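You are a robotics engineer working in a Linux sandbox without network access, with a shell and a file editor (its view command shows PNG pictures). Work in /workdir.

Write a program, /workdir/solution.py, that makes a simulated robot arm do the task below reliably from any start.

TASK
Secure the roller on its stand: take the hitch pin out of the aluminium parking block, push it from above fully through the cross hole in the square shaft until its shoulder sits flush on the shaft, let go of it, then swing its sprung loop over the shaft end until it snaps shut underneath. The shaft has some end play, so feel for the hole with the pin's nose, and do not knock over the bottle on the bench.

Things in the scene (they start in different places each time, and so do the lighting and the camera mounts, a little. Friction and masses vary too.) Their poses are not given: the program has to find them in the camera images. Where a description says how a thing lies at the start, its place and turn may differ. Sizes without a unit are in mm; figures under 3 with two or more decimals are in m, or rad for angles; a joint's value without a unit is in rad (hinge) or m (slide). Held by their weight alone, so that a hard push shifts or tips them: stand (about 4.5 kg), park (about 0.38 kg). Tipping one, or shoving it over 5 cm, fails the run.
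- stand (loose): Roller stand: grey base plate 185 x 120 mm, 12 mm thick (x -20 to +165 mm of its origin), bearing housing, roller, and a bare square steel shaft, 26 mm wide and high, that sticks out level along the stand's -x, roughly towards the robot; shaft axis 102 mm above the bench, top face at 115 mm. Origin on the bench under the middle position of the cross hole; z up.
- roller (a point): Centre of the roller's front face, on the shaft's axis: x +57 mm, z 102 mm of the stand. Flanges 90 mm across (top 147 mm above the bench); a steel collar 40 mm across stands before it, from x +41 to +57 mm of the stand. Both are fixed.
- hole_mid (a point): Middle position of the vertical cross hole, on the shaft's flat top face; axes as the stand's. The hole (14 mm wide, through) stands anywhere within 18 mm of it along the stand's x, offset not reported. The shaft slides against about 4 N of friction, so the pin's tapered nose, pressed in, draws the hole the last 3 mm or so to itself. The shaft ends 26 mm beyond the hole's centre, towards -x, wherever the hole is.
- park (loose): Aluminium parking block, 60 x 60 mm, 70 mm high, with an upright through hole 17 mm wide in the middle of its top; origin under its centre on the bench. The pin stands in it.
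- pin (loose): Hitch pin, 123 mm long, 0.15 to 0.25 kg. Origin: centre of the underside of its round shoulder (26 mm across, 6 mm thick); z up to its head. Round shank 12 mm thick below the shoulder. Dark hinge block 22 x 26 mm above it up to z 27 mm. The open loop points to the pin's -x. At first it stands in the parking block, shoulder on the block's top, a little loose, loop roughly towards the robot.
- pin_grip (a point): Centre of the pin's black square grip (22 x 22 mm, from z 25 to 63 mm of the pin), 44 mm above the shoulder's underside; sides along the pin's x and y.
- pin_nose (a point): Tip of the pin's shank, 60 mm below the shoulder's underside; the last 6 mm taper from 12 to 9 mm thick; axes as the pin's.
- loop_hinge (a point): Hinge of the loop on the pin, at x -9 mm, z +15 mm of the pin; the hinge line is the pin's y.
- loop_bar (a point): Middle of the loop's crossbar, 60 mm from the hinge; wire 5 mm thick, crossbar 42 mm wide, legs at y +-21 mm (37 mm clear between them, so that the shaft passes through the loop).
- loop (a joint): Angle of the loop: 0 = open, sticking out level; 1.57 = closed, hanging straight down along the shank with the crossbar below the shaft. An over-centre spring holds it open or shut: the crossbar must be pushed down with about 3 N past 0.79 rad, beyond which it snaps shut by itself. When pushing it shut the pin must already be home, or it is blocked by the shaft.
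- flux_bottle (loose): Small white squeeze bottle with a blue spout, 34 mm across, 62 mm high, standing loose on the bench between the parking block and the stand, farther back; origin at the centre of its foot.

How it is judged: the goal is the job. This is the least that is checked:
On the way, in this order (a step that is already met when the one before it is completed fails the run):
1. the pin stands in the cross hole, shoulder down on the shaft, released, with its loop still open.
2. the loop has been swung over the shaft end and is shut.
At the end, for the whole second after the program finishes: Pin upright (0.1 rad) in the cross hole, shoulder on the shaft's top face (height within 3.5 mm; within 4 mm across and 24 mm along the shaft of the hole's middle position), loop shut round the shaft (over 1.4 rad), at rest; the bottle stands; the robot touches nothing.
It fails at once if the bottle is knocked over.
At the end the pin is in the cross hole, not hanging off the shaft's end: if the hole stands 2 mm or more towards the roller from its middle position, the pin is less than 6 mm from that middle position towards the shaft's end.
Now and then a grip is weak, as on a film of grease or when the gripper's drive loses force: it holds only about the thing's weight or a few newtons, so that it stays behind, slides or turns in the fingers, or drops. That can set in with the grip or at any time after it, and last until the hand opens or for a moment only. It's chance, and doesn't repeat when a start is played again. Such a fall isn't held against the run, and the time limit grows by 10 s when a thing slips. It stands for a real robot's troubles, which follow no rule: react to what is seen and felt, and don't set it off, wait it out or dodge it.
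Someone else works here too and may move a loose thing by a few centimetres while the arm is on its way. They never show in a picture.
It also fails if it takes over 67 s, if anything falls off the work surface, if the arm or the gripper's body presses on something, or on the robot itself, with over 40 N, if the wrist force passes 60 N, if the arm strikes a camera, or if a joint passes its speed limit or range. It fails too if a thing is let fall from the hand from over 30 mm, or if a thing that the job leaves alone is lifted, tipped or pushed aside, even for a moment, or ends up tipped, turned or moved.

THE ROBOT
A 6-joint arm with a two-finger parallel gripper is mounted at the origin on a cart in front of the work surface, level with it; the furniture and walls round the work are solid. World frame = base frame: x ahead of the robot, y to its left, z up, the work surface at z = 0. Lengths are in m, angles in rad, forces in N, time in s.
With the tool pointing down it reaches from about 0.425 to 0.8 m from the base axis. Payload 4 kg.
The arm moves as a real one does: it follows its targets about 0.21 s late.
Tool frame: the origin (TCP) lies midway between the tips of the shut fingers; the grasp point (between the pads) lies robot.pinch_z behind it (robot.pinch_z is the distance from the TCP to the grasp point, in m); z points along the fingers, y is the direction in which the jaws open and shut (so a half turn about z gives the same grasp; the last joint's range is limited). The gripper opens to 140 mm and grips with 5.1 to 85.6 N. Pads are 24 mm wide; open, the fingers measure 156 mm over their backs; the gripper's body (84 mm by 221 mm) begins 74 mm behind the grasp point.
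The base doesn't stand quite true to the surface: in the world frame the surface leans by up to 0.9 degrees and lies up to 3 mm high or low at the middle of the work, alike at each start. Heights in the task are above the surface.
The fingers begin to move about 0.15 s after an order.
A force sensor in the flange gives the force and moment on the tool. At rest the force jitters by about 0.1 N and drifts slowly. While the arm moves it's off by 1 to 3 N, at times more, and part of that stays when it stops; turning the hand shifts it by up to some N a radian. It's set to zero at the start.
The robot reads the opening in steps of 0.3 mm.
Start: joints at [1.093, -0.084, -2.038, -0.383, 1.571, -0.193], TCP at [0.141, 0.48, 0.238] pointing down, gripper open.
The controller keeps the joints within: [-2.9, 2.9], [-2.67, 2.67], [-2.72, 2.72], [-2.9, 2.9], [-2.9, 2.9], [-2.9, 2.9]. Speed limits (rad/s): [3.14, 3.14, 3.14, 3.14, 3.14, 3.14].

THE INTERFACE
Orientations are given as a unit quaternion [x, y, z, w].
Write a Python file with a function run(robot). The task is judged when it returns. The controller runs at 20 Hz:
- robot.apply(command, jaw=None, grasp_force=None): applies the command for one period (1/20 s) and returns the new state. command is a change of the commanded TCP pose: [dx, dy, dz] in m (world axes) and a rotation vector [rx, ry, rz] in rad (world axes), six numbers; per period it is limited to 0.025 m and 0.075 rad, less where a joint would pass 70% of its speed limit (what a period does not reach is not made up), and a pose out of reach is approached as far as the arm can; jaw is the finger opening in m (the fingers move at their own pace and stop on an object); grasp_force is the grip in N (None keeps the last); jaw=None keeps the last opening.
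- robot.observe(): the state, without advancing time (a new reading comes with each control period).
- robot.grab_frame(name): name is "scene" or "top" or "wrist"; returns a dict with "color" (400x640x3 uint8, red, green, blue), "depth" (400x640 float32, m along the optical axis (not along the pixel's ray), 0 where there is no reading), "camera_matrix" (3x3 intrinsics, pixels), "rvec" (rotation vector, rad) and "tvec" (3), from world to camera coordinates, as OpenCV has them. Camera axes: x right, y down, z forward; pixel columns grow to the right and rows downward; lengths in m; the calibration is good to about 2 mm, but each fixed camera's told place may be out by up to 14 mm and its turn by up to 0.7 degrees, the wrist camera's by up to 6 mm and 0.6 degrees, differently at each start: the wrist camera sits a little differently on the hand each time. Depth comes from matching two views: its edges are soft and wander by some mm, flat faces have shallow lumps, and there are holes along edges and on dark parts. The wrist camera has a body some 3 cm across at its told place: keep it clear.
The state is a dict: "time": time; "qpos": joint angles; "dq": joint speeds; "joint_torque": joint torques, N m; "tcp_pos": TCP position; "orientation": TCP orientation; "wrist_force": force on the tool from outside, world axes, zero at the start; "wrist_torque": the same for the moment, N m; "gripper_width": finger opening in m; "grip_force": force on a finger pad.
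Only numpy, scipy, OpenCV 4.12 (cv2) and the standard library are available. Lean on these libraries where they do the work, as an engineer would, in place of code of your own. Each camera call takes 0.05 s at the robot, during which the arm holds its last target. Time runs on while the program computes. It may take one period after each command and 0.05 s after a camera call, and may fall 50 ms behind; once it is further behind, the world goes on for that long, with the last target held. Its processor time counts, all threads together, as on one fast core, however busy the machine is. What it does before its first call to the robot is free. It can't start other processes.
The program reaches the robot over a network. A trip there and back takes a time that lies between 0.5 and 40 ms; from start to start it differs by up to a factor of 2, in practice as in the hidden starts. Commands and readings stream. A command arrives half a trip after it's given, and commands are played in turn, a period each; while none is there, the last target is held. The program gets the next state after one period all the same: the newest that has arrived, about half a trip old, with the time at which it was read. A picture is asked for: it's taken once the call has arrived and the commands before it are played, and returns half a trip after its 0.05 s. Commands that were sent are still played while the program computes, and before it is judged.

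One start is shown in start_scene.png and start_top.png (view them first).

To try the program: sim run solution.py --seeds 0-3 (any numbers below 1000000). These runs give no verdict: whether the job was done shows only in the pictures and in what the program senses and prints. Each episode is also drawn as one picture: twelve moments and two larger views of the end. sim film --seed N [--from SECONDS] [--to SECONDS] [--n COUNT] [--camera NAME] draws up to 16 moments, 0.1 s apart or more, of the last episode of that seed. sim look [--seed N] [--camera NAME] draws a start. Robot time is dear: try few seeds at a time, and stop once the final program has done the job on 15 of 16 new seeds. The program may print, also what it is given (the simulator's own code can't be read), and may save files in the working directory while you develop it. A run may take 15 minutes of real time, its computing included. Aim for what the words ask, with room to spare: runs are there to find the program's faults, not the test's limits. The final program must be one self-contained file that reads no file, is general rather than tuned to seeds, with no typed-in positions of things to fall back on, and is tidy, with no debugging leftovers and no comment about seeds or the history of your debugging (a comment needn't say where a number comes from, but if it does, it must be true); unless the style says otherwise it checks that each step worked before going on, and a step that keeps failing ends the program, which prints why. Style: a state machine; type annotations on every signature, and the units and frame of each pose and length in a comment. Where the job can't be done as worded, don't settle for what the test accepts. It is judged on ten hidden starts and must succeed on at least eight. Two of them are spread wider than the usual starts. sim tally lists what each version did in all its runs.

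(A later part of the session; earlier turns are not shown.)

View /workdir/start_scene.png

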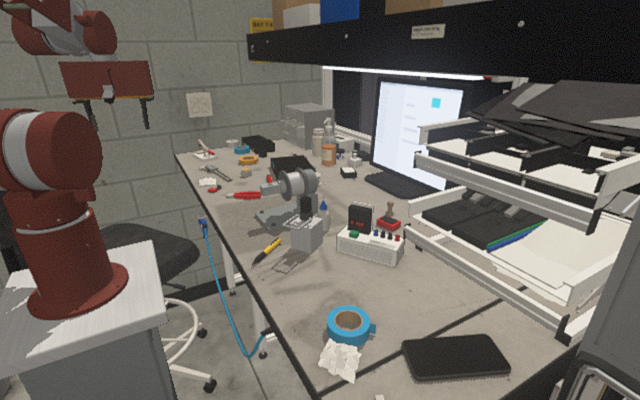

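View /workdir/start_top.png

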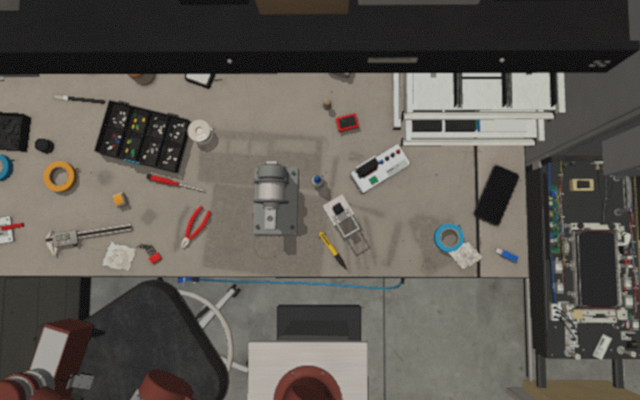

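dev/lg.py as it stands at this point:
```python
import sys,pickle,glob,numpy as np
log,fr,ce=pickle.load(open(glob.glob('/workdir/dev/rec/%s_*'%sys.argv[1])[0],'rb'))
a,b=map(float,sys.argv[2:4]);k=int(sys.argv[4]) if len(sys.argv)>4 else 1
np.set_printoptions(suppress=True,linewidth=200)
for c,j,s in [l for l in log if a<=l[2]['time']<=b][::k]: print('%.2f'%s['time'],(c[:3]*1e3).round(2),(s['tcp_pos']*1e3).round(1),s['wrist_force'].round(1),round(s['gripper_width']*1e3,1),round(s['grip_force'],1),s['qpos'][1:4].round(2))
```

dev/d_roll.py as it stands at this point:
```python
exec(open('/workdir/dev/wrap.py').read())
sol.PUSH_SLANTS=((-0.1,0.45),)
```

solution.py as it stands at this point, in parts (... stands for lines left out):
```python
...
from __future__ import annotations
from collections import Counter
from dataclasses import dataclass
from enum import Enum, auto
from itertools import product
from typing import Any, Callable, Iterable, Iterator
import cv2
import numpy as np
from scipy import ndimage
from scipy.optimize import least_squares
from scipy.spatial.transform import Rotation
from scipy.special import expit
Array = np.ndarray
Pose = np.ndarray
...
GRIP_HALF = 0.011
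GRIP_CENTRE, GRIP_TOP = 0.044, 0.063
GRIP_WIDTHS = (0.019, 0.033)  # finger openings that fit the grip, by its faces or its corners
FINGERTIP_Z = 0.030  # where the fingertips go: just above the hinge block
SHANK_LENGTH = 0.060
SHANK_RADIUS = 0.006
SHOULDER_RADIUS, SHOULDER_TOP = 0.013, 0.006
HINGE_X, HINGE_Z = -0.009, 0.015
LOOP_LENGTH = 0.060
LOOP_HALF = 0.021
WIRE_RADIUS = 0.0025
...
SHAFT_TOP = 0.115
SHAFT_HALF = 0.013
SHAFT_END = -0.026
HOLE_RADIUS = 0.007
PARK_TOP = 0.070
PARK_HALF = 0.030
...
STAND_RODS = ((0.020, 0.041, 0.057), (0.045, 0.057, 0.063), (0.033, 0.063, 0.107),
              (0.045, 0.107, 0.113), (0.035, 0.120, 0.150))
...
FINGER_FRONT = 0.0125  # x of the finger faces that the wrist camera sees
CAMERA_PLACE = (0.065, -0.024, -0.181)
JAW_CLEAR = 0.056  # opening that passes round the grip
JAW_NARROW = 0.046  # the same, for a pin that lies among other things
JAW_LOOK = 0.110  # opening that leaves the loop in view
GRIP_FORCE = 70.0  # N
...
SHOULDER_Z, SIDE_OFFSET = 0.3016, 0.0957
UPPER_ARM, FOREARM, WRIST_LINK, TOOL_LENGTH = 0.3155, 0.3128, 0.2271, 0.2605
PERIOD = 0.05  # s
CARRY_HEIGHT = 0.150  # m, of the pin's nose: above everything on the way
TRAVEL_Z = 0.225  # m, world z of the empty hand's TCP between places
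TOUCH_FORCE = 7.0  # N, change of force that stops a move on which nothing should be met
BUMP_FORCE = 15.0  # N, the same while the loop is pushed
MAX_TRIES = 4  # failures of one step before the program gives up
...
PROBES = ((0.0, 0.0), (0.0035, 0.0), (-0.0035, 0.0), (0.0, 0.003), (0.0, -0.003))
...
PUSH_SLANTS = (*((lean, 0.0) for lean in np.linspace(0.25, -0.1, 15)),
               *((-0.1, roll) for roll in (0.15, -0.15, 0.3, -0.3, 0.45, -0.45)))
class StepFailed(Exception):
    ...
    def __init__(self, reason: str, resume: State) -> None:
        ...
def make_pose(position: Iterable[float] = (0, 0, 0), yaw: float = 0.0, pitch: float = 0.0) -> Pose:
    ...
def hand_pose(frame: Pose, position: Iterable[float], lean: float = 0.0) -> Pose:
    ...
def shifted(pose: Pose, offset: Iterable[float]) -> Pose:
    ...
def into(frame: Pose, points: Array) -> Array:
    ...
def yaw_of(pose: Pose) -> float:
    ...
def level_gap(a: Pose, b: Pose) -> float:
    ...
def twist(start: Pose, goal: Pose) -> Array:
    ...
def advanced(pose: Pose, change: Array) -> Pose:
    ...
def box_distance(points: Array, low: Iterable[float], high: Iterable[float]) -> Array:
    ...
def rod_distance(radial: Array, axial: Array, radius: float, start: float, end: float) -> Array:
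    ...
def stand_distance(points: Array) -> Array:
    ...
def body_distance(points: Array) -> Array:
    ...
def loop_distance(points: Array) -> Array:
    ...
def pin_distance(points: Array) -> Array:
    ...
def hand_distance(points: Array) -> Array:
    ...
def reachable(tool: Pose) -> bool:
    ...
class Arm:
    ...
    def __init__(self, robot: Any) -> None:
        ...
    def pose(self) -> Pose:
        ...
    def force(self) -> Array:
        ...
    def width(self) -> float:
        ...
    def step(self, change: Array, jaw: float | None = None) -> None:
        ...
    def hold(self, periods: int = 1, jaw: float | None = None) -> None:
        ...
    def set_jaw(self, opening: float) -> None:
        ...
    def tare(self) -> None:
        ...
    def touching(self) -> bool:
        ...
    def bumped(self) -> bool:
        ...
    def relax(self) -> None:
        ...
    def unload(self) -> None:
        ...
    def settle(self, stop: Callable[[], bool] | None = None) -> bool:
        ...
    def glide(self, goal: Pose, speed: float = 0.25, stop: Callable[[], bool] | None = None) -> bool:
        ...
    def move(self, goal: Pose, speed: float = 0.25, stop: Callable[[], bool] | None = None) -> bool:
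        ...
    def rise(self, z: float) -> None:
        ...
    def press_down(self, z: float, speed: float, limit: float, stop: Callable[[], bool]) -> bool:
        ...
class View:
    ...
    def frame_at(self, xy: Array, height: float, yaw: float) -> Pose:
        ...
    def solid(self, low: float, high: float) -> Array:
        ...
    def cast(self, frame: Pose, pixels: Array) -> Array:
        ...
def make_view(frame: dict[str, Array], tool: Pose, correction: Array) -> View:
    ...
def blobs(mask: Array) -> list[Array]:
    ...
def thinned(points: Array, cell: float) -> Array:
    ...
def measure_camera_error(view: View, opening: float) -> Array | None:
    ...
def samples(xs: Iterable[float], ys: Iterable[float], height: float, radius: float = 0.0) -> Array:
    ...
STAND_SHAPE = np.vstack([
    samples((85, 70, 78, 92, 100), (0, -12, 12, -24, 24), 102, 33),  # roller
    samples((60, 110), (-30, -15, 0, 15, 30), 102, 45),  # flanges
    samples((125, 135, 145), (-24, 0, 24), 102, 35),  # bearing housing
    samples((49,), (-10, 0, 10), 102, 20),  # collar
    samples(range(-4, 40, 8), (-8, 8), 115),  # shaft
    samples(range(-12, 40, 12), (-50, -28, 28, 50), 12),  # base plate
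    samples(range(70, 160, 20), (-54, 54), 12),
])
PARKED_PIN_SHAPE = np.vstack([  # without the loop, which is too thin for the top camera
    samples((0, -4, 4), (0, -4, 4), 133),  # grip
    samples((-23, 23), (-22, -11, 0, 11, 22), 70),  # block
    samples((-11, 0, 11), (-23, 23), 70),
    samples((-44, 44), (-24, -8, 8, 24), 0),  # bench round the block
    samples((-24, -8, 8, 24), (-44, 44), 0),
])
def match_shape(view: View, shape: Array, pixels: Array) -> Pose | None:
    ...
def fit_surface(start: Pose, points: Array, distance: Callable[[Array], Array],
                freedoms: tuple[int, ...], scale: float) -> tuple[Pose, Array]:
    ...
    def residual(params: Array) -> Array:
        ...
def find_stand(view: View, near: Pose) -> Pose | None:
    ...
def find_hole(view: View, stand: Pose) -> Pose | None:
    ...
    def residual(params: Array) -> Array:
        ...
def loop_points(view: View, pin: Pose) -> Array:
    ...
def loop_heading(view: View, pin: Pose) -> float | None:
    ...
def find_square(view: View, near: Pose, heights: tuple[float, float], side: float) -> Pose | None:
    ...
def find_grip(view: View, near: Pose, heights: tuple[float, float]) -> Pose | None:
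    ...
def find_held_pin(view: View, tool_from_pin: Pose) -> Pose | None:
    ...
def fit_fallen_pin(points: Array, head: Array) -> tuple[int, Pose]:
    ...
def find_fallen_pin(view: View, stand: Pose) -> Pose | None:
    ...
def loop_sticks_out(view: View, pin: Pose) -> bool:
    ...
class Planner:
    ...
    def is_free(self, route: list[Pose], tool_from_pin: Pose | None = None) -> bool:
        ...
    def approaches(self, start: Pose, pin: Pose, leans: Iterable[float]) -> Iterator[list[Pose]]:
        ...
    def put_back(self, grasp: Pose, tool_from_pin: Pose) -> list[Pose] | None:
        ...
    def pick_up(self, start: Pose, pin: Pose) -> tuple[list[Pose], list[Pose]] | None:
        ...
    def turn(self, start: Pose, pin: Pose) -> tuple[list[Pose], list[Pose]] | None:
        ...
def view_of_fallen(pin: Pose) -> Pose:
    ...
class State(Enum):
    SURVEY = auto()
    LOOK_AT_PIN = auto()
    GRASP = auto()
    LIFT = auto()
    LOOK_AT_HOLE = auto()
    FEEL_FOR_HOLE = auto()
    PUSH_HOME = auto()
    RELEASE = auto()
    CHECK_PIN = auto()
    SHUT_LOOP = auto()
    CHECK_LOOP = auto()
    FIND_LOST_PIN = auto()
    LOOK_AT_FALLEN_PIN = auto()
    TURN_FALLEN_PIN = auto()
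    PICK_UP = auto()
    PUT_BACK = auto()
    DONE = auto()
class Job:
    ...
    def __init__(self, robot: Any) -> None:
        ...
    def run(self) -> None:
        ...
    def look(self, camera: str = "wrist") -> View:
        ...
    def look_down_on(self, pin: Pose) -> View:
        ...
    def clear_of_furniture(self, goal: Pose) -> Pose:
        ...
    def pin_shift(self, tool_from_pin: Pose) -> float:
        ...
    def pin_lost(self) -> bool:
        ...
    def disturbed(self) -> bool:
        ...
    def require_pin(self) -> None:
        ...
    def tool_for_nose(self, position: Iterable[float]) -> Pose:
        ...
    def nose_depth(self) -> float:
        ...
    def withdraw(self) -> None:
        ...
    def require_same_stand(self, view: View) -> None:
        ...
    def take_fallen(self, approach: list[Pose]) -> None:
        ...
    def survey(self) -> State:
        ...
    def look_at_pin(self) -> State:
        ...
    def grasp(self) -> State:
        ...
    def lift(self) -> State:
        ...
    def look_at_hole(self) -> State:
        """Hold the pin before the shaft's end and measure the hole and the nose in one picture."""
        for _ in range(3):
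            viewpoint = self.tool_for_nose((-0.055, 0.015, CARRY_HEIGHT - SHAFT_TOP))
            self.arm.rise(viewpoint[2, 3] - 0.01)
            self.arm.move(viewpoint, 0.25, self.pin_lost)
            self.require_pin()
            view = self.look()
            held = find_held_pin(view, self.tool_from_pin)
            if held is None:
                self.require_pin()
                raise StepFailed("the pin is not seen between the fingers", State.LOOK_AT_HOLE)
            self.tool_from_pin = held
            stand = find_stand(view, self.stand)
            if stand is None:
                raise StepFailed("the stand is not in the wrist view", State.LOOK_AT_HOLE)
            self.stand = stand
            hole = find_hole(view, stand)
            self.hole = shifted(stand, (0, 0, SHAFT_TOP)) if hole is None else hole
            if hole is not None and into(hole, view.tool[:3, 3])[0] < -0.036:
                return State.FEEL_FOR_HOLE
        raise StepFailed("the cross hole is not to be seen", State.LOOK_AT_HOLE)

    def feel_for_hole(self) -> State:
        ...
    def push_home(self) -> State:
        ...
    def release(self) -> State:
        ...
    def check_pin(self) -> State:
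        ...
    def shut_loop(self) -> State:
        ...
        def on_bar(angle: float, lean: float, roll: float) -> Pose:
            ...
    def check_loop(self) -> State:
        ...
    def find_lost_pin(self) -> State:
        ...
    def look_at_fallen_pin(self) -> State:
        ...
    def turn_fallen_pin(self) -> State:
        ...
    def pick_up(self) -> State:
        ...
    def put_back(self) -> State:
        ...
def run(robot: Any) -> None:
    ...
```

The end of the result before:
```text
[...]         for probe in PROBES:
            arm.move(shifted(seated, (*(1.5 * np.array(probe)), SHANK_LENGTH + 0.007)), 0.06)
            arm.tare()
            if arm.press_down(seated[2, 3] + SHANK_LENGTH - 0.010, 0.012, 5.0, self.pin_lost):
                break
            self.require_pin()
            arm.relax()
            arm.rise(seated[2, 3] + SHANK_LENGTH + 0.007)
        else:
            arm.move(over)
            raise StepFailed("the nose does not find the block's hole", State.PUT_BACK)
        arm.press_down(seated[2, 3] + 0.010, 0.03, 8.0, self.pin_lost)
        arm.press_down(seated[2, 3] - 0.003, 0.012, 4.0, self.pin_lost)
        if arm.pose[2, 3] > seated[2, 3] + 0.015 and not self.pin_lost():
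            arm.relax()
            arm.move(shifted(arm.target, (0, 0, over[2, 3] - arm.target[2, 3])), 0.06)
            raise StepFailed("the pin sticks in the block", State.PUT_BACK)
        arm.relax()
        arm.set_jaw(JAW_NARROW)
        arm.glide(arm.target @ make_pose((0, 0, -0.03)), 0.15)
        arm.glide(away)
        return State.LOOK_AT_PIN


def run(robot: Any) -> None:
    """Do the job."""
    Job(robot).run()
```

```bash
cd /workdir; sed -i 's/measure the hole and the nose in one picture/measure both it and the hole in one picture/' solution.py
for v in "a 0.0045,0.0005" "b -0.001,0.0038"; do set -- $v; cat > dev/d_off$1.py <<E
exec(open('/workdir/dev/wrap.py').read())
_f=sol.find_hole
sol.find_hole=lambda *a:_f(*a)@sol.make_pose(($2,0))
E
done; (sim run dev/d_offa.py --seeds 28; sim run dev/d_offb.py --seeds 29) | grep -v '^ *\. \(find_grip\|measure\|hang\|find_square\|find_stand\|loop_h\)'; python3 dev/lg.py 035 13 30 5; sed -n '1,/^class State/p' solution.py
```

```text
seed 28: ran (36.21 s, 1.43 s of it while the program computed)
  peaks (forces smoothed over 0.04 s; joint_speed as a share of its limit): {'wrist_N': 10.2, 'joint_speed': 0.44}
  printed:
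      0.0 s  SURVEY
      0.5 s  LOOK_AT_PIN
      4.1 s  GRASP
                . find_held_pin [ 0.3  0.  30. ] yaw 0.000 zx -0.025 zz -1.00
      7.8 s  LIFT
                . find_held_pin [ 0.6 -0.  30.3] yaw 0.000 zx -0.030 zz -1.00
     10.5 s  LOOK_AT_HOLE
                . find_held_pin [-0.1  0.  30.2] yaw 0.000 zx -0.010 zz -1.00
                . find_hole [527.1 151.5 111.2] yaw -0.326 zx 0.000 zz 1.00
     12.1 s  FEEL_FOR_HOLE
                . find_held_pin [-0.6  0.  30.7] yaw 0.000 zx -0.006 zz -1.00
                . find_held_pin [-0.3  0.  30.7] yaw 0.000 zx -0.010 zz -1.00
                . find_held_pin [-0.1  0.  30.2] yaw 0.000 zx -0.013 zz -1.00
     21.7 s  PUSH_HOME
                . find_held_pin [ 0.1 -0.  30.3] yaw 0.000 zx -0.013 zz -1.00
     25.2 s  RELEASE
     26.1 s  CHECK_PIN
     27.4 s  SHUT_LOOP
     33.0 s  CHECK_LOOP
                . loop_sticks_out False
    Done: the pin is home and its loop is shut.
    /workdir/dev/rec/034_2496.pkl
seed 28 drawn, picture: /workdir/pics/film_38_28.png
1 run
seed 29: ran (42.33 s, 1.69 s of it while the program computed)
  peaks (forces smoothed over 0.04 s; joint_speed as a share of its limit): {'wrist_N': 12.17, 'joint_speed': 0.41}
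  printed:
      0.0 s  SURVEY
      0.6 s  LOOK_AT_PIN
      4.6 s  GRASP
                . find_held_pin [ 0.6 -0.  30.2] yaw -0.000 zx -0.018 zz -1.00
      8.4 s  LIFT
                . find_held_pin [ 0.7 -0.  30. ] yaw -0.000 zx -0.018 zz -1.00
     10.7 s  LOOK_AT_HOLE
                . find_held_pin [ 0.5 -0.  30. ] yaw -0.000 zx -0.010 zz -1.00
                . find_hole [390.6 141.9 110.2] yaw -0.153 zx 0.000 zz 1.00
     12.7 s  FEEL_FOR_HOLE
                . find_held_pin [ 0.4 -0.  30.1] yaw -0.000 zx -0.010 zz -1.00
                . find_held_pin [ 0.4 -0.  30.2] yaw -0.000 zx -0.011 zz -1.00
                . find_held_pin [ 0.1 -0.  30.2] yaw -0.000 zx -0.006 zz -1.00
                . find_held_pin [ 0.5 -0.  30.2] yaw -0.000 zx -0.018 zz -1.00
                . find_held_pin [ 0.5 -0.  29.9] yaw -0.000 zx -0.012 zz -1.00
     28.5 s  PUSH_HOME
                . find_held_pin [ 0.7 -0.  30. ] yaw -0.000 zx -0.012 zz -1.00
     32.2 s  RELEASE
     33.0 s  CHECK_PIN
     34.4 s  SHUT_LOOP
     39.7 s  CHECK_LOOP
                . loop_sticks_out False
    Done: the pin is home and its loop is shut.
    /workdir/dev/rec/035_2514.pkl
seed 29 drawn, picture: /workdir/pics/film_39_29.png
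1 run
13.03 [0. 0. 0.] [353.7 175.4 239.2] [-0.2 -5.4 -1.6] 21.6 81.7 [-0.48 -2.31 -0.26]
13.28 [ 4.73 -3.89 -2.6 ] [356.  174.1 238.5] [-1.  -4.9 -1.2] 21.6 81.7 [-0.47 -2.31 -0.27]
13.53 [ 2.3  -1.89 -1.26] [373.1 159.8 228.7] [-0.6 -4.4 -1.8] 21.6 81.7 [-0.42 -2.31 -0.32]
13.78 [ 0.   -0.   -2.75] [387.3 147.8 219.9] [-0.3 -5.4 -2.3] 21.6 81.7 [-0.36 -2.31 -0.36]
14.03 [0. 0. 0.] [389.5 146.3 210.3] [ 0.3 -4.7 -2.2] 21.6 81.7 [-0.34 -2.33 -0.4 ]
14.28 [0. 0. 0.] [389.8 146.  205.4] [-0.2 -4.9 -1.5] 21.6 81.7 [-0.33 -2.34 -0.42]
14.53 [0. 0. 0.] [389.8 145.9 204.8] [-0.2 -5.  -1.8] 21.6 81.7 [-0.33 -2.34 -0.43]
14.78 [ 0.   0.  -0.5] [389.9 145.9 204.1] [-0.  -5.2 -1.2] 21.6 81.7 [-0.33 -2.34 -0.43]
15.03 [ 0.   0.  -0.5] [389.7 145.9 201.7] [-0.1 -4.7 -1.7] 21.6 81.7 [-0.33 -2.35 -0.44]
15.28 [ 0.   0.  -0.5] [390.2 146.  199.8] [-0.4 -5.3  1. ] 21.6 81.8 [-0.32 -2.35 -0.45]
15.53 [-0.01  0.    0.36] [391.8 146.2 199.6] [-2.6 -5.2 10.1] 21.6 82.2 [-0.32 -2.35 -0.46]
15.78 [-0.06 -0.02  0.25] [392.2 146.3 199.6] [-1.9 -5.6  9.3] 21.6 82.1 [-0.32 -2.36 -0.46]
16.03 [-0.02 -0.01  0.15] [392.  146.3 199.8] [-0.  -5.2  2.3] 21.6 81.9 [-0.32 -2.35 -0.46]
16.28 [0. 0. 0.] [391.  146.2 199.9] [ 0.2 -4.9 -0.5] 21.6 81.8 [-0.32 -2.35 -0.46]
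16.76 [-0.82 -0.15  1.68] [391.2 146.2 200.8] [ 0.3 -5.  -1.9] 21.6 81.7 [-0.32 -2.35 -0.45]
17.01 [0. 0. 0.] [391.1 146.1 204.1] [ 0.2 -4.3 -1.7] 21.6 81.7 [-0.33 -2.34 -0.43]
17.26 [0. 0. 0.] [392.9 145.5 204.6] [ 0.2 -5.1 -1.9] 21.6 81.7 [-0.32 -2.33 -0.43]
17.51 [ 0.   0.  -0.5] [393.1 145.4 204.5] [-0.1 -5.  -1.8] 21.6 81.7 [-0.32 -2.33 -0.43]
17.76 [ 0.   0.  -0.5] [393.5 145.4 204. ] [-0.1 -4.9 -1.6] 21.6 81.7 [-0.32 -2.33 -0.43]
18.01 [ 0.   0.  -0.5] [393.2 145.4 201.2] [ 0.1 -4.8 -1.4] 21.6 81.7 [-0.31 -2.34 -0.44]
18.26 [ 0.   0.  -0.5] [394.1 145.5 199.9] [-1.4 -5.3  2.9] 21.6 81.9 [-0.31 -2.34 -0.46]
18.51 [-0.04  0.    0.5 ] [395.5 145.7 199.7] [-2.8 -5.1 11.1] 21.6 82.2 [-0.31 -2.35 -0.47]
18.76 [-0.06 -0.    0.25] [395.7 145.7 199.8] [-2.2 -5.1  8.8] 21.6 82.1 [-0.31 -2.35 -0.47]
19.01 [0.01 0.01 0.11] [395.2 145.6 199.9] [ 0.4 -4.6  1.9] 21.6 81.8 [-0.31 -2.35 -0.47]
19.26 [0. 0. 0.] [394.3 145.5 200. ] [ 0.1 -4.8 -1. ] 21.6 81.7 [-0.31 -2.35 -0.46]
19.77 [-0.8  -0.23  1.56] [394.8 145.7 201.1] [-0.  -5.1 -1.8] 21.6 81.7 [-0.31 -2.34 -0.46]
20.02 [-1.08  0.17  0.  ] [393.  145.5 204.1] [ 0.4 -5.5 -1.9] 21.6 81.7 [-0.32 -2.34 -0.44]
20.27 [0. 0. 0.] [387.5 146.4 204.9] [-0.1 -5.2 -1.4] 21.6 81.7 [-0.34 -2.35 -0.42]
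20.52 [0. 0. 0.] [386.5 146.4 204.6] [ 0.1 -5.  -1.6] 21.6 81.7 [-0.34 -2.35 -0.42]
20.77 [ 0.   0.  -0.5] [386.  146.4 203.9] [-0.1 -5.1 -1.9] 21.6 81.7 [-0.34 -2.35 -0.42]
21.02 [ 0.   0.  -0.5] [386.2 146.4 201.8] [-0.1 -5.  -2. ] 21.6 81.7 [-0.34 -2.35 -0.43]
21.27 [ 0.   0.  -0.5] [386.7 146.5 199.8] [-0.5 -4.8  0.6] 21.6 81.8 [-0.33 -2.36 -0.44]
21.52 [-0.03  0.    0.32] [388.3 146.8 199.6] [-2.7 -5.5 10.1] 21.6 82.1 [-0.33 -2.36 -0.46]
21.77 [-0.06 -0.01  0.25] [388.8 146.8 199.6] [-3.  -5.2 10. ] 21.6 82.1 [-0.33 -2.36 -0.46]
22.02 [-0.03 -0.    0.14] [388.5 146.8 199.8] [ 0.3 -4.6  2.4] 21.6 81.9 [-0.33 -2.36 -0.46]
22.27 [ 0.01 -0.    0.05] [387.4 146.7 199.8] [ 0.4 -4.9  0.3] 21.6 81.8 [-0.33 -2.36 -0.45]
22.76 [-0.41 -0.1   0.91] [387.6 146.8 200.7] [-0.2 -4.8 -1.9] 21.6 81.7 [-0.34 -2.36 -0.45]
23.01 [1.02 0.63 0.  ] [387.2 146.8 203.2] [-0.4 -5.2 -2. ] 21.6 81.7 [-0.34 -2.35 -0.43]
23.26 [0. 0. 0.] [389.7 148.4 204.6] [-0.3 -5.2 -2.2] 21.6 81.7 [-0.33 -2.34 -0.43]
23.51 [0. 0. 0.] [390.1 148.8 204.5] [-0.4 -5.2 -2.2] 21.6 81.7 [-0.33 -2.34 -0.43]
23.76 [ 0.   0.  -0.5] [390.2 148.8 204.3] [-0.3 -5.3 -2.3] 21.6 81.7 [-0.33 -2.34 -0.43]
24.01 [ 0.   0.  -0.5] [390.3 148.9 202.3] [-0.2 -5.3 -2. ] 21.6 81.7 [-0.32 -2.34 -0.44]
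24.26 [ 0.   0.  -0.5] [390.3 148.9 199.8] [-1.  -5.2  1.7] 21.6 81.8 [-0.32 -2.35 -0.45]
24.51 [0.   0.   0.27] [392.1 149.2 199.8] [-2.1 -5.2  9.9] 21.6 82.1 [-0.31 -2.35 -0.46]
24.76 [-0.05 -0.01  0.25] [392.5 149.2 199.7] [-2.9 -5.3 10.5] 21.6 82.2 [-0.31 -2.35 -0.46]
25.01 [-0.03 -0.    0.2 ] [392.5 149.3 199.8] [-1.  -4.9  4. ] 21.6 81.9 [-0.31 -2.35 -0.47]
25.26 [ 0.02 -0.    0.06] [391.5 149.1 199.9] [ 0.2 -5.3 -0.4] 21.6 81.8 [-0.32 -2.35 -0.46]
25.76 [-0.46 -0.1   0.86] [391.8 149.3 201. ] [-0.2 -5.1 -1.8] 21.6 81.7 [-0.32 -2.35 -0.46]
26.01 [-0.32 -2.04  0.  ] [390.9 149.1 203.3] [-0.  -4.8 -1.9] 21.6 81.7 [-0.32 -2.34 -0.44]
26.26 [0. 0. 0.] [390.1 144.3 205.2] [-0.1 -5.1 -1.4] 21.6 81.7 [-0.34 -2.34 -0.43]
26.51 [0. 0. 0.] [389.4 143.1 204.7] [ 0.  -4.8 -1.8] 21.6 81.7 [-0.34 -2.34 -0.42]
26.76 [ 0.   0.  -0.5] [389.1 142.9 204.2] [-0.3 -4.9 -1.9] 21.6 81.7 [-0.34 -2.34 -0.42]
27.01 [ 0.   0.  -0.5] [389.2 142.9 202.4] [-0.3 -4.4 -2.1] 21.6 81.7 [-0.33 -2.35 -0.43]
27.26 [ 0.   0.  -0.5] [389.3 142.9 199.8] [-0.4 -5.  -1.8] 21.6 81.7 [-0.33 -2.35 -0.44]
27.51 [ 0.   0.  -0.5] [389.3 142.9 197.2] [-0.2 -5.2 -1.7] 21.6 81.7 [-0.32 -2.36 -0.46]
27.76 [ 0.   0.  -0.5] [389.4 142.7 194.8] [-0.  -5.1 -1.3] 21.6 81.7 [-0.32 -2.37 -0.47]
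28.01 [ 0.   0.  -0.5] [389.4 142.5 192.2] [ 0.  -6.  -1.3] 21.6 81.8 [-0.31 -2.37 -0.48]
28.26 [ 0.   -0.01 -0.5 ] [389.4 142.4 189.7] [-0.  -6.7 -1. ] 21.6 81.8 [-0.31 -2.38 -0.49]
28.75 [ 0.   -0.03 -1.25] [389.4 142.5 187.6] [ 0.2 -7.5 -0.9] 21.6 81.9 [-0.3  -2.38 -0.5 ]
29.00 [ 0.   -0.06 -1.25] [389.5 142.5 185.1] [ 0.  -8.2 -0.6] 21.6 81.9 [-0.3  -2.39 -0.51]
29.25 [ 0.   -0.09 -1.25] [389.4 142.4 179.2] [ 0.6 -9.3 -0.6] 21.6 82.0 [-0.28 -2.4  -0.54]
29.50 [ 0.   -0.09 -1.25] [389.4 142.3 173.1] [ 0.5 -8.6 -0.8] 21.6 82.0 [-0.27 -2.41 -0.56]
29.75 [ 0.   -0.04 -1.25] [389.3 142.1 166.8] [ 0.4 -7.8 -1. ] 21.6 81.9 [-0.25 -2.43 -0.59]
30.00 [ 0.   -0.04 -1.25] [389.3 141.9 160.5] [ 0.5 -6.5 -1.1] 21.6 81.9 [-0.24 -2.44 -0.62]
"""Secure the roller: move the hitch pin from its block into the shaft and shut its loop.

Units are m, rad, N and s. A Pose is a 4x4 matrix; "a_from_b" maps frame b into frame a, and a
pose without such a name is in the world frame. The frames of the pin, the stand and the tool are
those of the task; "hole" is the stand's frame moved to the centre of the cross hole's mouth.
"Height" always means height above the bench as fitted in the same picture.
"""
from __future__ import annotations

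from collections import Counter
from dataclasses import dataclass
from enum import Enum, auto
from itertools import product
from typing import Any, Callable, Iterable, Iterator

import cv2
import numpy as np
from scipy import ndimage
from scipy.optimize import least_squares
from scipy.spatial.transform import Rotation
from scipy.special import expit

Array = np.ndarray
Pose = np.ndarray

# Pin (m, pin frame).
GRIP_HALF = 0.011
GRIP_CENTRE, GRIP_TOP = 0.044, 0.063
GRIP_WIDTHS = (0.019, 0.033)  # finger openings that fit the grip, by its faces or its corners
FINGERTIP_Z = 0.030  # where the fingertips go: just above the hinge block
SHANK_LENGTH = 0.060
SHANK_RADIUS = 0.006
SHOULDER_RADIUS, SHOULDER_TOP = 0.013, 0.006
HINGE_X, HINGE_Z = -0.009, 0.015
LOOP_LENGTH = 0.060
LOOP_HALF = 0.021
WIRE_RADIUS = 0.0025

# Stand and parking block (m; heights above the bench, others in the hole frame).
SHAFT_TOP = 0.115
SHAFT_HALF = 0.013
SHAFT_END = -0.026
HOLE_RADIUS = 0.007
PARK_TOP = 0.070
PARK_HALF = 0.030
# Collar, flange, roller, flange and bearing housing: radius, first x, last x (m, stand frame).
STAND_RODS = ((0.020, 0.041, 0.057), (0.045, 0.057, 0.063), (0.033, 0.063, 0.107),
              (0.045, 0.107, 0.113), (0.035, 0.120, 0.150))

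# Hand (m, tool frame).
FINGER_FRONT = 0.0125  # x of the finger faces that the wrist camera sees
CAMERA_PLACE = (0.065, -0.024, -0.181)
JAW_CLEAR = 0.056  # opening that passes round the grip
JAW_NARROW = 0.046  # the same, for a pin that lies among other things
JAW_LOOK = 0.110  # opening that leaves the loop in view
GRIP_FORCE = 70.0  # N

# Arm (m), fitted to its joint and TCP readings.
SHOULDER_Z, SIDE_OFFSET = 0.3016, 0.0957
UPPER_ARM, FOREARM, WRIST_LINK, TOOL_LENGTH = 0.3155, 0.3128, 0.2271, 0.2605

PERIOD = 0.05  # s
CARRY_HEIGHT = 0.150  # m, of the pin's nose: above everything on the way
TRAVEL_Z = 0.225  # m, world z of the empty hand's TCP between places
TOUCH_FORCE = 7.0  # N, change of force that stops a move on which nothing should be met
BUMP_FORCE = 15.0  # N, the same while the loop is pushed
MAX_TRIES = 4  # failures of one step before the program gives up
# Where the nose is tried, one after the other (m, x and y in the hole frame).
PROBES = ((0.0, 0.0), (0.0035, 0.0), (-0.0035, 0.0), (0.0, 0.003), (0.0, -0.003))
# Lean and roll of the hand (rad) for pushing the loop, best first. Leaning back keeps the gripper's
# body off the pin's head; the later ones spare the elbow when the stand is close to the base.
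PUSH_SLANTS = (*((lean, 0.0) for lean in np.linspace(0.25, -0.1, 15)),
               *((-0.1, roll) for roll in (0.15, -0.15, 0.3, -0.3, 0.45, -0.45)))


class StepFailed(Exception):
    """A step did not work; `resume` is the state from which to try again."""

    def __init__(self, reason: str, resume: State) -> None:
        super().__init__(reason)
        self.resume = resume


# ---------------------------------------------------------------------------------- geometry

def make_pose(position: Iterable[float] = (0, 0, 0), yaw: float = 0.0, pitch: float = 0.0) -> Pose:
    """Pose at `position` (m, parent frame), turned about z and then about its own y (rad)."""
    pose = np.eye(4)
    pose[:3, :3] = Rotation.from_euler("ZY", [yaw, pitch]).as_matrix()
    pose[:3, 3] = list(position)
    return pose


def hand_pose(frame: Pose, position: Iterable[float], lean: float = 0.0) -> Pose:
    """Tool pointing down at `position` (m, in `frame`), its body leaning to -x by `lean` (rad)."""
    return frame @ make_pose(position, pitch=-lean) @ np.diag([1.0, -1.0, -1.0, 1.0])


def shifted(pose: Pose, offset: Iterable[float]) -> Pose:
    """`pose` moved by `offset` (m, world axes)."""
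    return make_pose(offset) @ pose


def into(frame: Pose, points: Array) -> Array:
    """World `points` (m) expressed in `frame`."""
    return (points - frame[:3, 3]) @ frame[:3, :3]


def yaw_of(pose: Pose) -> float:
    """Heading of the pose's x axis (rad, world)."""
    return float(np.arctan2(pose[1, 0], pose[0, 0]))


def level_gap(a: Pose, b: Pose) -> float:
    """Horizontal distance between two poses (m)."""
    return float(np.linalg.norm(a[:2, 3] - b[:2, 3]))


def twist(start: Pose, goal: Pose) -> Array:
    """Translation (m) and rotation vector (rad) from `start` to `goal`, world axes."""
    turn = Rotation.from_matrix(goal[:3, :3] @ start[:3, :3].T).as_rotvec()
    return np.r_[goal[:3, 3] - start[:3, 3], turn]


def advanced(pose: Pose, change: Array) -> Pose:
    """`pose` after the translation (m) and rotation vector (rad) `change`, world axes."""
    result = shifted(pose, change[:3])
    result[:3, :3] = Rotation.from_rotvec(change[3:]).as_matrix() @ pose[:3, :3]
    return result


def box_distance(points: Array, low: Iterable[float], high: Iterable[float]) -> Array:
    """Signed distance of `points` to an axis-parallel box, negative inside (m, same frame)."""
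    beyond = np.maximum(np.array(low) - points, points - np.array(high))
    return np.linalg.norm(np.maximum(beyond, 0), axis=-1) + np.minimum(beyond.max(axis=-1), 0)


def rod_distance(radial: Array, axial: Array, radius: float, start: float, end: float) -> Array:
    """Signed distance to a cylinder of points given by their place across and along it (m)."""
    return box_distance(np.stack([radial, axial], axis=-1), (-radius, start), (radius, end))


def stand_distance(points: Array) -> Array:
    """Signed distance of `points` (m, stand frame) to the shaft and the round parts on it."""
    radial = np.hypot(points[:, 1], points[:, 2] - SHAFT_TOP + SHAFT_HALF)
    shaft = box_distance(points, (-0.044, -SHAFT_HALF, SHAFT_TOP - 2 * SHAFT_HALF),
                         (0.05, SHAFT_HALF, SHAFT_TOP))
    return np.min([shaft, *(rod_distance(radial, points[:, 0], *rod) for rod in STAND_RODS)], axis=0)


def body_distance(points: Array) -> Array:
    """Signed distance of `points` (m, pin frame) to the pin without its loop."""
    radial, z = np.hypot(points[:, 0], points[:, 1]), points[:, 2]
    head = box_distance(points, (-GRIP_HALF, -GRIP_HALF, 0.0), (GRIP_HALF, GRIP_HALF, GRIP_TOP))
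< truncated lines 275-605 >
...1])
    basis = np.diag([0.001] * 3 + [0.02] * 3)[list(freedoms)]

    def residual(params: Array) -> Array:
        return distance(into(advanced(np.eye(4), params @ basis), local))

    fit = least_squares(residual, np.zeros(len(freedoms)), loss="cauchy", f_scale=scale,
                        xtol=1e-3, ftol=1e-4, gtol=None, max_nfev=25)
    return start @ advanced(np.eye(4), fit.x @ basis), np.abs(fit.fun)


def find_stand(view: View, near: Pose) -> Pose | None:
    """Pose (world) of the stand in a wrist view, looked for round the pose `near`."""
    centre = (near @ (0.06, 0, 0, 1))[:2]
    pixels = np.linalg.norm(view.points[..., :2] - np.float32(centre), axis=-1) < 0.19
    rough = match_shape(view, STAND_SHAPE, pixels)
    if rough is None:
        return None
    points = view.points[pixels & view.valid & (view.height > 0.1)]
    points = points[stand_distance(into(rough, points)) < 0.012]
    if len(points) < 300:
        return None
    stand, misfit = fit_surface(rough, points, stand_distance, (0, 1, 2, 5), 0.001)
    return stand if np.mean(misfit < 0.002) > 0.5 else None


def find_hole(view: View, stand: Pose) -> Pose | None:
    """Pose (world) of the cross hole's mouth, from the outline of the shaft's top face."""
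    on_top = view.valid & (np.abs(view.height - SHAFT_TOP) < 0.004)
    face = into(stand, view.points[on_top])
    face = face[box_distance(face[:, :2], (-0.052, -0.016), (0.035, 0.016)) < 0]
    if len(face) < 300:
        return None
    rough_x = np.percentile(face[:, 0], 1.5) - SHAFT_END
    rough = view.frame_at((stand @ (rough_x, 0, 0, 1))[:2], SHAFT_TOP, yaw_of(stand))

    pixels = view.valid & (view.height < SHAFT_TOP + 0.01)
    xy = view.cast(rough, pixels)
    near = box_distance(xy, (SHAFT_END - 0.006, -0.019), (0.018, 0.019)) < 0
    xy, inside = xy[near], on_top[pixels][near]
    if len(xy) < 500:
        return None

    def residual(params: Array) -> Array:
        local, swell = xy - params[:2], params[2]  # m; the camera blurs edges in or out by `swell`
        outline = np.maximum(box_distance(local, (SHAFT_END, -SHAFT_HALF), (1.0, SHAFT_HALF)),
                             HOLE_RADIUS - np.linalg.norm(local, axis=1))
        return expit((swell - outline) / 0.0007) - inside

    fit = least_squares(residual, np.zeros(3), x_scale=0.001, max_nfev=25)
    return rough @ make_pose((*fit.x[:2], 0)) if np.mean(np.abs(fit.fun) > 0.5) < 0.1 else None


def loop_points(view: View, pin: Pose) -> Array:
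    """Points (m, pin frame) round the pin at the level of an open loop."""
    points = into(pin, view.points[view.valid])
    points = points[np.abs(points[:, 2] - HINGE_Z - WIRE_RADIUS) < 0.006]
    return points[np.abs(np.linalg.norm(points[:, :2], axis=1) - 0.057) < 0.024]


def loop_heading(view: View, pin: Pose) -> float | None:
    """Turn of the pin (rad, about z of the frame `pin`) that fits its open loop, if one is seen."""
    xy = loop_points(view, pin)[:, :2]
    turns = np.arange(-1.8, 1.8, 0.01)
    scores = []
    for turn in turns:
        local = xy @ make_pose(yaw=turn)[:2, :2]
        wire = box_distance(local, (HINGE_X - LOOP_LENGTH, -LOOP_HALF), (0.0, LOOP_HALF))
        within = (wire < -0.008).sum()
        scores.append(np.exp(-(wire[local[:, 0] < -0.02] / 0.003) ** 2).sum() - within)
    return float(turns[np.argmax(scores)]) if max(scores) > 60 else None


def find_square(view: View, near: Pose, heights: tuple[float, float], side: float) -> Pose | None:
    """Centre (world, turned like `near`) of the level square face that is nearest to `near`.

    `heights` (m) is the range in which the face may be, and `side` (m) is its size.
    """
    band = (view.valid & (view.height > heights[0] - 0.005) & (view.height < heights[1] + 0.005)
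            & (np.linalg.norm(view.points[..., :2] - np.float32(near[:2, 3]), axis=-1) < 0.12))
    found = []
    for blob in blobs(band):
        top = float(np.percentile(view.height[blob], 80))
        xy = view.points[blob & (np.abs(view.height - top) < 0.003)][:, :2]
        if len(xy) < 100:
            continue
        centre, sides, _ = cv2.minAreaRect(np.float32(xy * 1000))
        if np.abs(np.array(sides) / 1000 - side - 0.001).max() < 0.006:
            found.append(view.frame_at(np.array(centre) / 1000, top, yaw_of(near)))
    return min(found, key=lambda face: level_gap(face, near), default=None)


def find_grip(view: View, near: Pose, heights: tuple[float, float]) -> Pose | None:
    """Pose (world, turned like `near`) of an upright pin with its shoulder within `heights` (m)."""
    top = find_square(view, near, (heights[0] + GRIP_TOP, heights[1] + GRIP_TOP), 2 * GRIP_HALF)
    return None if top is None else shifted(top, (0, 0, -GRIP_TOP))


def find_held_pin(view: View, tool_from_pin: Pose) -> Pose | None:
    """New tool_from_pin of the pin between the fingers, which may have slid or turned since."""
    points = view.points[view.valid]
    points = points[box_distance(into(view.tool, points), (-0.1, -0.008, -0.05), (0.1, 0.008, 0.11)) < 0]
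    fits = []
    for slide, turn in ((0.0, 0.0), (0.012, 0.0), (0.024, 0.0), (0.0, 0.3), (0.0, -0.3)):  # m, rad
        guess = make_pose(pitch=turn) @ tool_from_pin @ make_pose((0, 0, -slide))
        near = points[body_distance(into(view.tool @ guess, points)) < 0.012]
        if len(near) > 60:
            tool, _ = fit_surface(view.tool, near, lambda local: body_distance(into(guess, local)),
                                  (0, 2, 4), 0.0005)
            pin = tool @ guess
            fits.append((int(np.sum(np.abs(body_distance(into(pin, points))) < 0.001)), pin))
    count, pin = max(fits, key=lambda fit: fit[0], default=(0, None))
    return np.linalg.inv(view.tool) @ pin if count > 60 else None


def fit_fallen_pin(points: Array, head: Array) -> tuple[int, Pose]:
    """Fit the pin to `points` round the points of its `head` (m, world).

    Returns the support (points on the shank or on the open loop, whichever has fewer, less those
    just beside it) and the pose (world).
    """
    centre = head.mean(axis=0) - (0, 0, 0.008)  # m, world: a little below the visible faces
    length = np.linalg.svd(head - head.mean(axis=0), full_matrices=False)[2][0]
    fits = []
    for axis in (length, -length):
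        pin = make_pose(centre - 0.04 * axis)
        pin[:3, :3] = Rotation.align_vectors([axis, (0, 0, 1)], [(0, 0, 1), (1, 0, 0)],
                                             weights=[np.inf, 1])[0].as_matrix()
        for band in (0.014, 0.006):  # m
            near = points[body_distance(into(pin, points)) < band]
            if len(near) > 50:
                pin, _ = fit_surface(pin, near, body_distance, tuple(range(6)), band / 5)
        rolls = [pin @ make_pose(yaw=roll) for roll in np.arange(0, 2 * np.pi, np.pi / 18)]
        free = points[body_distance(into(pin, points)) > 0.008]
        pin = max(rolls, key=lambda rolled: np.sum(loop_distance(into(rolled, free)) < 0.003))
        near = points[pin_distance(into(pin, points)) < 0.005]
        if len(near) > 50:
            pin, _ = fit_surface(pin, near, pin_distance, tuple(range(6)), 0.001)
        local = into(pin, points)
        distance = pin_distance(local)
        shank, loop = np.abs(local[:, 2] + 0.04) < 0.025, local[:, 0] < -0.025
        on, beside = np.abs(distance) < 0.0015, np.abs(distance - 0.008) < 0.003
        fits.append((int(min(np.sum(on & part) - np.sum(beside & part) / 2 for part in (shank, loop))), pin))
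    return max(fits, key=lambda fit: fit[0])


def find_fallen_pin(view: View, stand: Pose) -> Pose | None:
    """Pose (world) of the pin lying with its loop open; it is picked out by its black grip."""
    raised = view.valid & (view.height > 0.005) & (view.height < 0.1)
    points = view.points[raised]
    points = points[box_distance(into(stand, points), (-0.024, -0.064, 0), (0.169, 0.064, 0.015)) > 0]
    black = view.brightness < 0.35 * np.median(view.brightness[view.valid & (view.height < 0.005)])
    fits = []
    for blob in blobs(raised & black & (view.height > 0.013)):
        head = view.points[blob]
        sides = sorted(cv2.minAreaRect(np.float32(head[:, :2] * 1000))[1])  # mm
        if 15 < sides[0] < 45 and 24 < sides[1] < 80:
            fits.append(fit_fallen_pin(points[np.linalg.norm(points - head.mean(axis=0), axis=1) < 0.12], head))
    support, pin = max(fits, key=lambda fit: fit[0], default=(0, None))
    return pin if support > 20 else None


def loop_sticks_out(view: View, pin: Pose) -> bool:
    """Whether the legs of the loop are seen at any angle short of shut; `pin` is in the world frame."""
    points = view.points[view.valid]
    points = points[np.linalg.norm(points - pin[:3, 3], axis=1) < 0.09]
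    hinge = np.array([HINGE_X, 0, HINGE_Z])
    for angle in np.arange(0, 1.25, 0.1):
        local = into(pin @ make_pose(hinge, pitch=-angle) @ make_pose(-hinge), points)
        legs = local[(local[:, 0] < -0.025) & (np.abs(local[:, 1]) > 0.017)]
        if np.sum(np.abs(loop_distance(legs)) < 0.002) > 25:
            return True
    return False


# ------------------------------------------------------------- planning round a fallen pin

@dataclass
class Planner:
    """Finds ways to stand a fallen pin in the block again. All poses are in the world frame.

    The hand takes the lying pin at a slant, from the side of its head, and so holds it upright
    at the opposite slant. A route is a list of TCP poses joined by straight moves.
    """

    clutter: Array  # m, points on the things on the bench, without the pin
    furniture: Array  # m, points on tall things, less well known
    bench_z: float  # m, under the pin
    park: Pose  # where the pin stands in the block

    def is_free(self, route: list[Pose], tool_from_pin: Pose | None = None) -> bool:
        """Whether the hand, and the pin if it holds one, can follow `route`."""
        poses = []
        for start, goal in zip(route, route[1:]):
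            change = twist(start, goal)
            count = int(max(np.linalg.norm(change[:3]) / 0.025, np.linalg.norm(change[3:]) / 0.15)) + 2
            poses += [advanced(start, change * share) for share in np.linspace(0, 1, count)[1:]]
        if not all(map(reachable, poses)):
            return False
        for pose, (points, margin) in product(poses[::-1], ((self.clutter, 0.002), (self.furniture, 0.02))):
            local = into(pose, points)
            local = local[(np.abs(local[:, :2]).max(axis=1) < 0.14) & (local[:, 2] < 0.13)]
            distances = [hand_distance(local)]
            if tool_from_pin is not None:
                distances.append(pin_distance(into(tool_from_pin, local)))
            if np.min(distances, initial=np.inf) < margin:
                return False
        return True

    def approaches(self, start: Pose, pin: Pose, leans: Iterable[float]) -> Iterator[list[Pose]]:
        """Free routes from `start` to the grip, the tool at one of `leans` (rad) to the pin's axis."""
        # At the grip: z along the pin, y level, x into the bench.
        grip = pin @ make_pose((0, 0, GRIP_CENTRE + 0.002), np.arctan2(-pin[2, 1], -pin[2, 0]))
        tips = np.array([(x, 0, 0, 1) for x in (-FINGER_FRONT, FINGER_FRONT)]).T  # m, tool frame
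        loop = samples(range(-69, -9, 6), (-21, 21), 15) @ pin[:3, :3].T + pin[:3, 3]
        for lean, flip in product(leans, (0.0, np.pi)):
            for depth in (0.006, 0.0):  # m, of the TCP beyond the pin's axis
                grasp = hand_pose(grip, (0, 0, 0), lean) @ make_pose((0, 0, depth), flip)
                grasp = shifted(grasp, (0, 0, max(self.bench_z + 0.003 - (grasp @ tips)[2].min(), 0)))
                if hand_distance(into(grasp, loop)).min() < 0.005:
                    continue
                before = grasp @ make_pose((0, 0, -0.04))
                routes = ([shifted(before, (0, 0, rise)), before, grasp] for rise in (0.05, 0.13, 0.0))
                route = next((route for route in routes if self.is_free([start, *route])), None)
                if route is not None:
                    yield route
                    break

    def put_back(self, grasp: Pose, tool_from_pin: Pose) -> list[Pose] | None:
        """Route from `grasp`: lifted, high above the block, the nose just over its hole, drawn back."""
        for yaw in (0.0, 0.5, -0.5, 1.0, -1.0, 1.4, -1.4):
            pin = make_pose(self.park[:3, 3], yaw)
            seated = pin @ np.linalg.inv(tool_from_pin)
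            over, high = (shifted(seated, (0, 0, SHANK_LENGTH + gap)) for gap in (0.025, 0.08))
            away = shifted(seated @ make_pose((0, 0, -0.04)), (0, 0, 0.06))
            if not self.is_free([high, seated, away, hand_pose(pin, (-0.025, 0, GRIP_TOP + 0.07))]):
                continue
            for rise in (0.12, 0.2):
                route = [shifted(grasp, (0, 0, rise)), high, over]
                if self.is_free([grasp, *route], tool_from_pin):
                    return [*route, away]
        return None

    def pick_up(self, start: Pose, pin: Pose) -> tuple[list[Pose], list[Pose]] | None:
        """Routes from `start` to the lying `pin`, and on from there to the block."""
        for approach in self.approaches(start, pin, (0.8, 1.0, 0.6, 0.4, 0.25)):
            onward = self.put_back(approach[-1], np.linalg.inv(approach[-1]) @ pin)
            if onward is not None:
                return approach, onward
        return None

    def turn(self, start: Pose, pin: Pose) -> tuple[list[Pose], list[Pose]] | None:
        """Routes from `start` to the lying `pin`, and on to where it lies well for pick_up."""
        heading = np.arctan2(pin[1, 2], pin[0, 2])  # rad, from the nose to the head
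        bearing = np.arctan2(pin[1, 3], pin[0, 3])  # rad, from the base to the pin
        for approach in self.approaches(start, pin, (1.55, 1.3, 1.8, 1.05, 2.05, 0.8)):
            grasp = approach[-1]
            tool_from_pin = np.linalg.inv(grasp) @ pin
            xs = (pin[0, 3] + 0.03, pin[0, 3] + 0.08, self.park[0, 3])  # m, away from the bench's edge
            for x, dy, side in product(xs, (0, 0.06, -0.06, 0.12, -0.12), (1.2, -1.2, 0.6, -0.6, 1.8, -1.8)):
                turned = make_pose(yaw=bearing + side - heading) @ pin
                turned[:3, 3] = (x, pin[1, 3] + dy, pin[2, 3])
                laid = turned @ np.linalg.inv(tool_from_pin)
                onward = [shifted(grasp, (0, 0, 0.1)), shifted(laid, (0, 0, 0.1)), laid]
                if (self.is_free([grasp, *onward], tool_from_pin)
                        and self.pick_up(view_of_fallen(turned), turned) is not None):
                    return approach, onward
        return None


def view_of_fallen(pin: Pose) -> Pose:
    """TCP pose (world) from which the wrist camera looks closely at the lying `pin` (world)."""
    return hand_pose(make_pose((*pin[:2, 3], 0)), (-0.03, 0, 0.18))


# ----------------------------------------------------------------------------- state machine

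class State(Enum):
```

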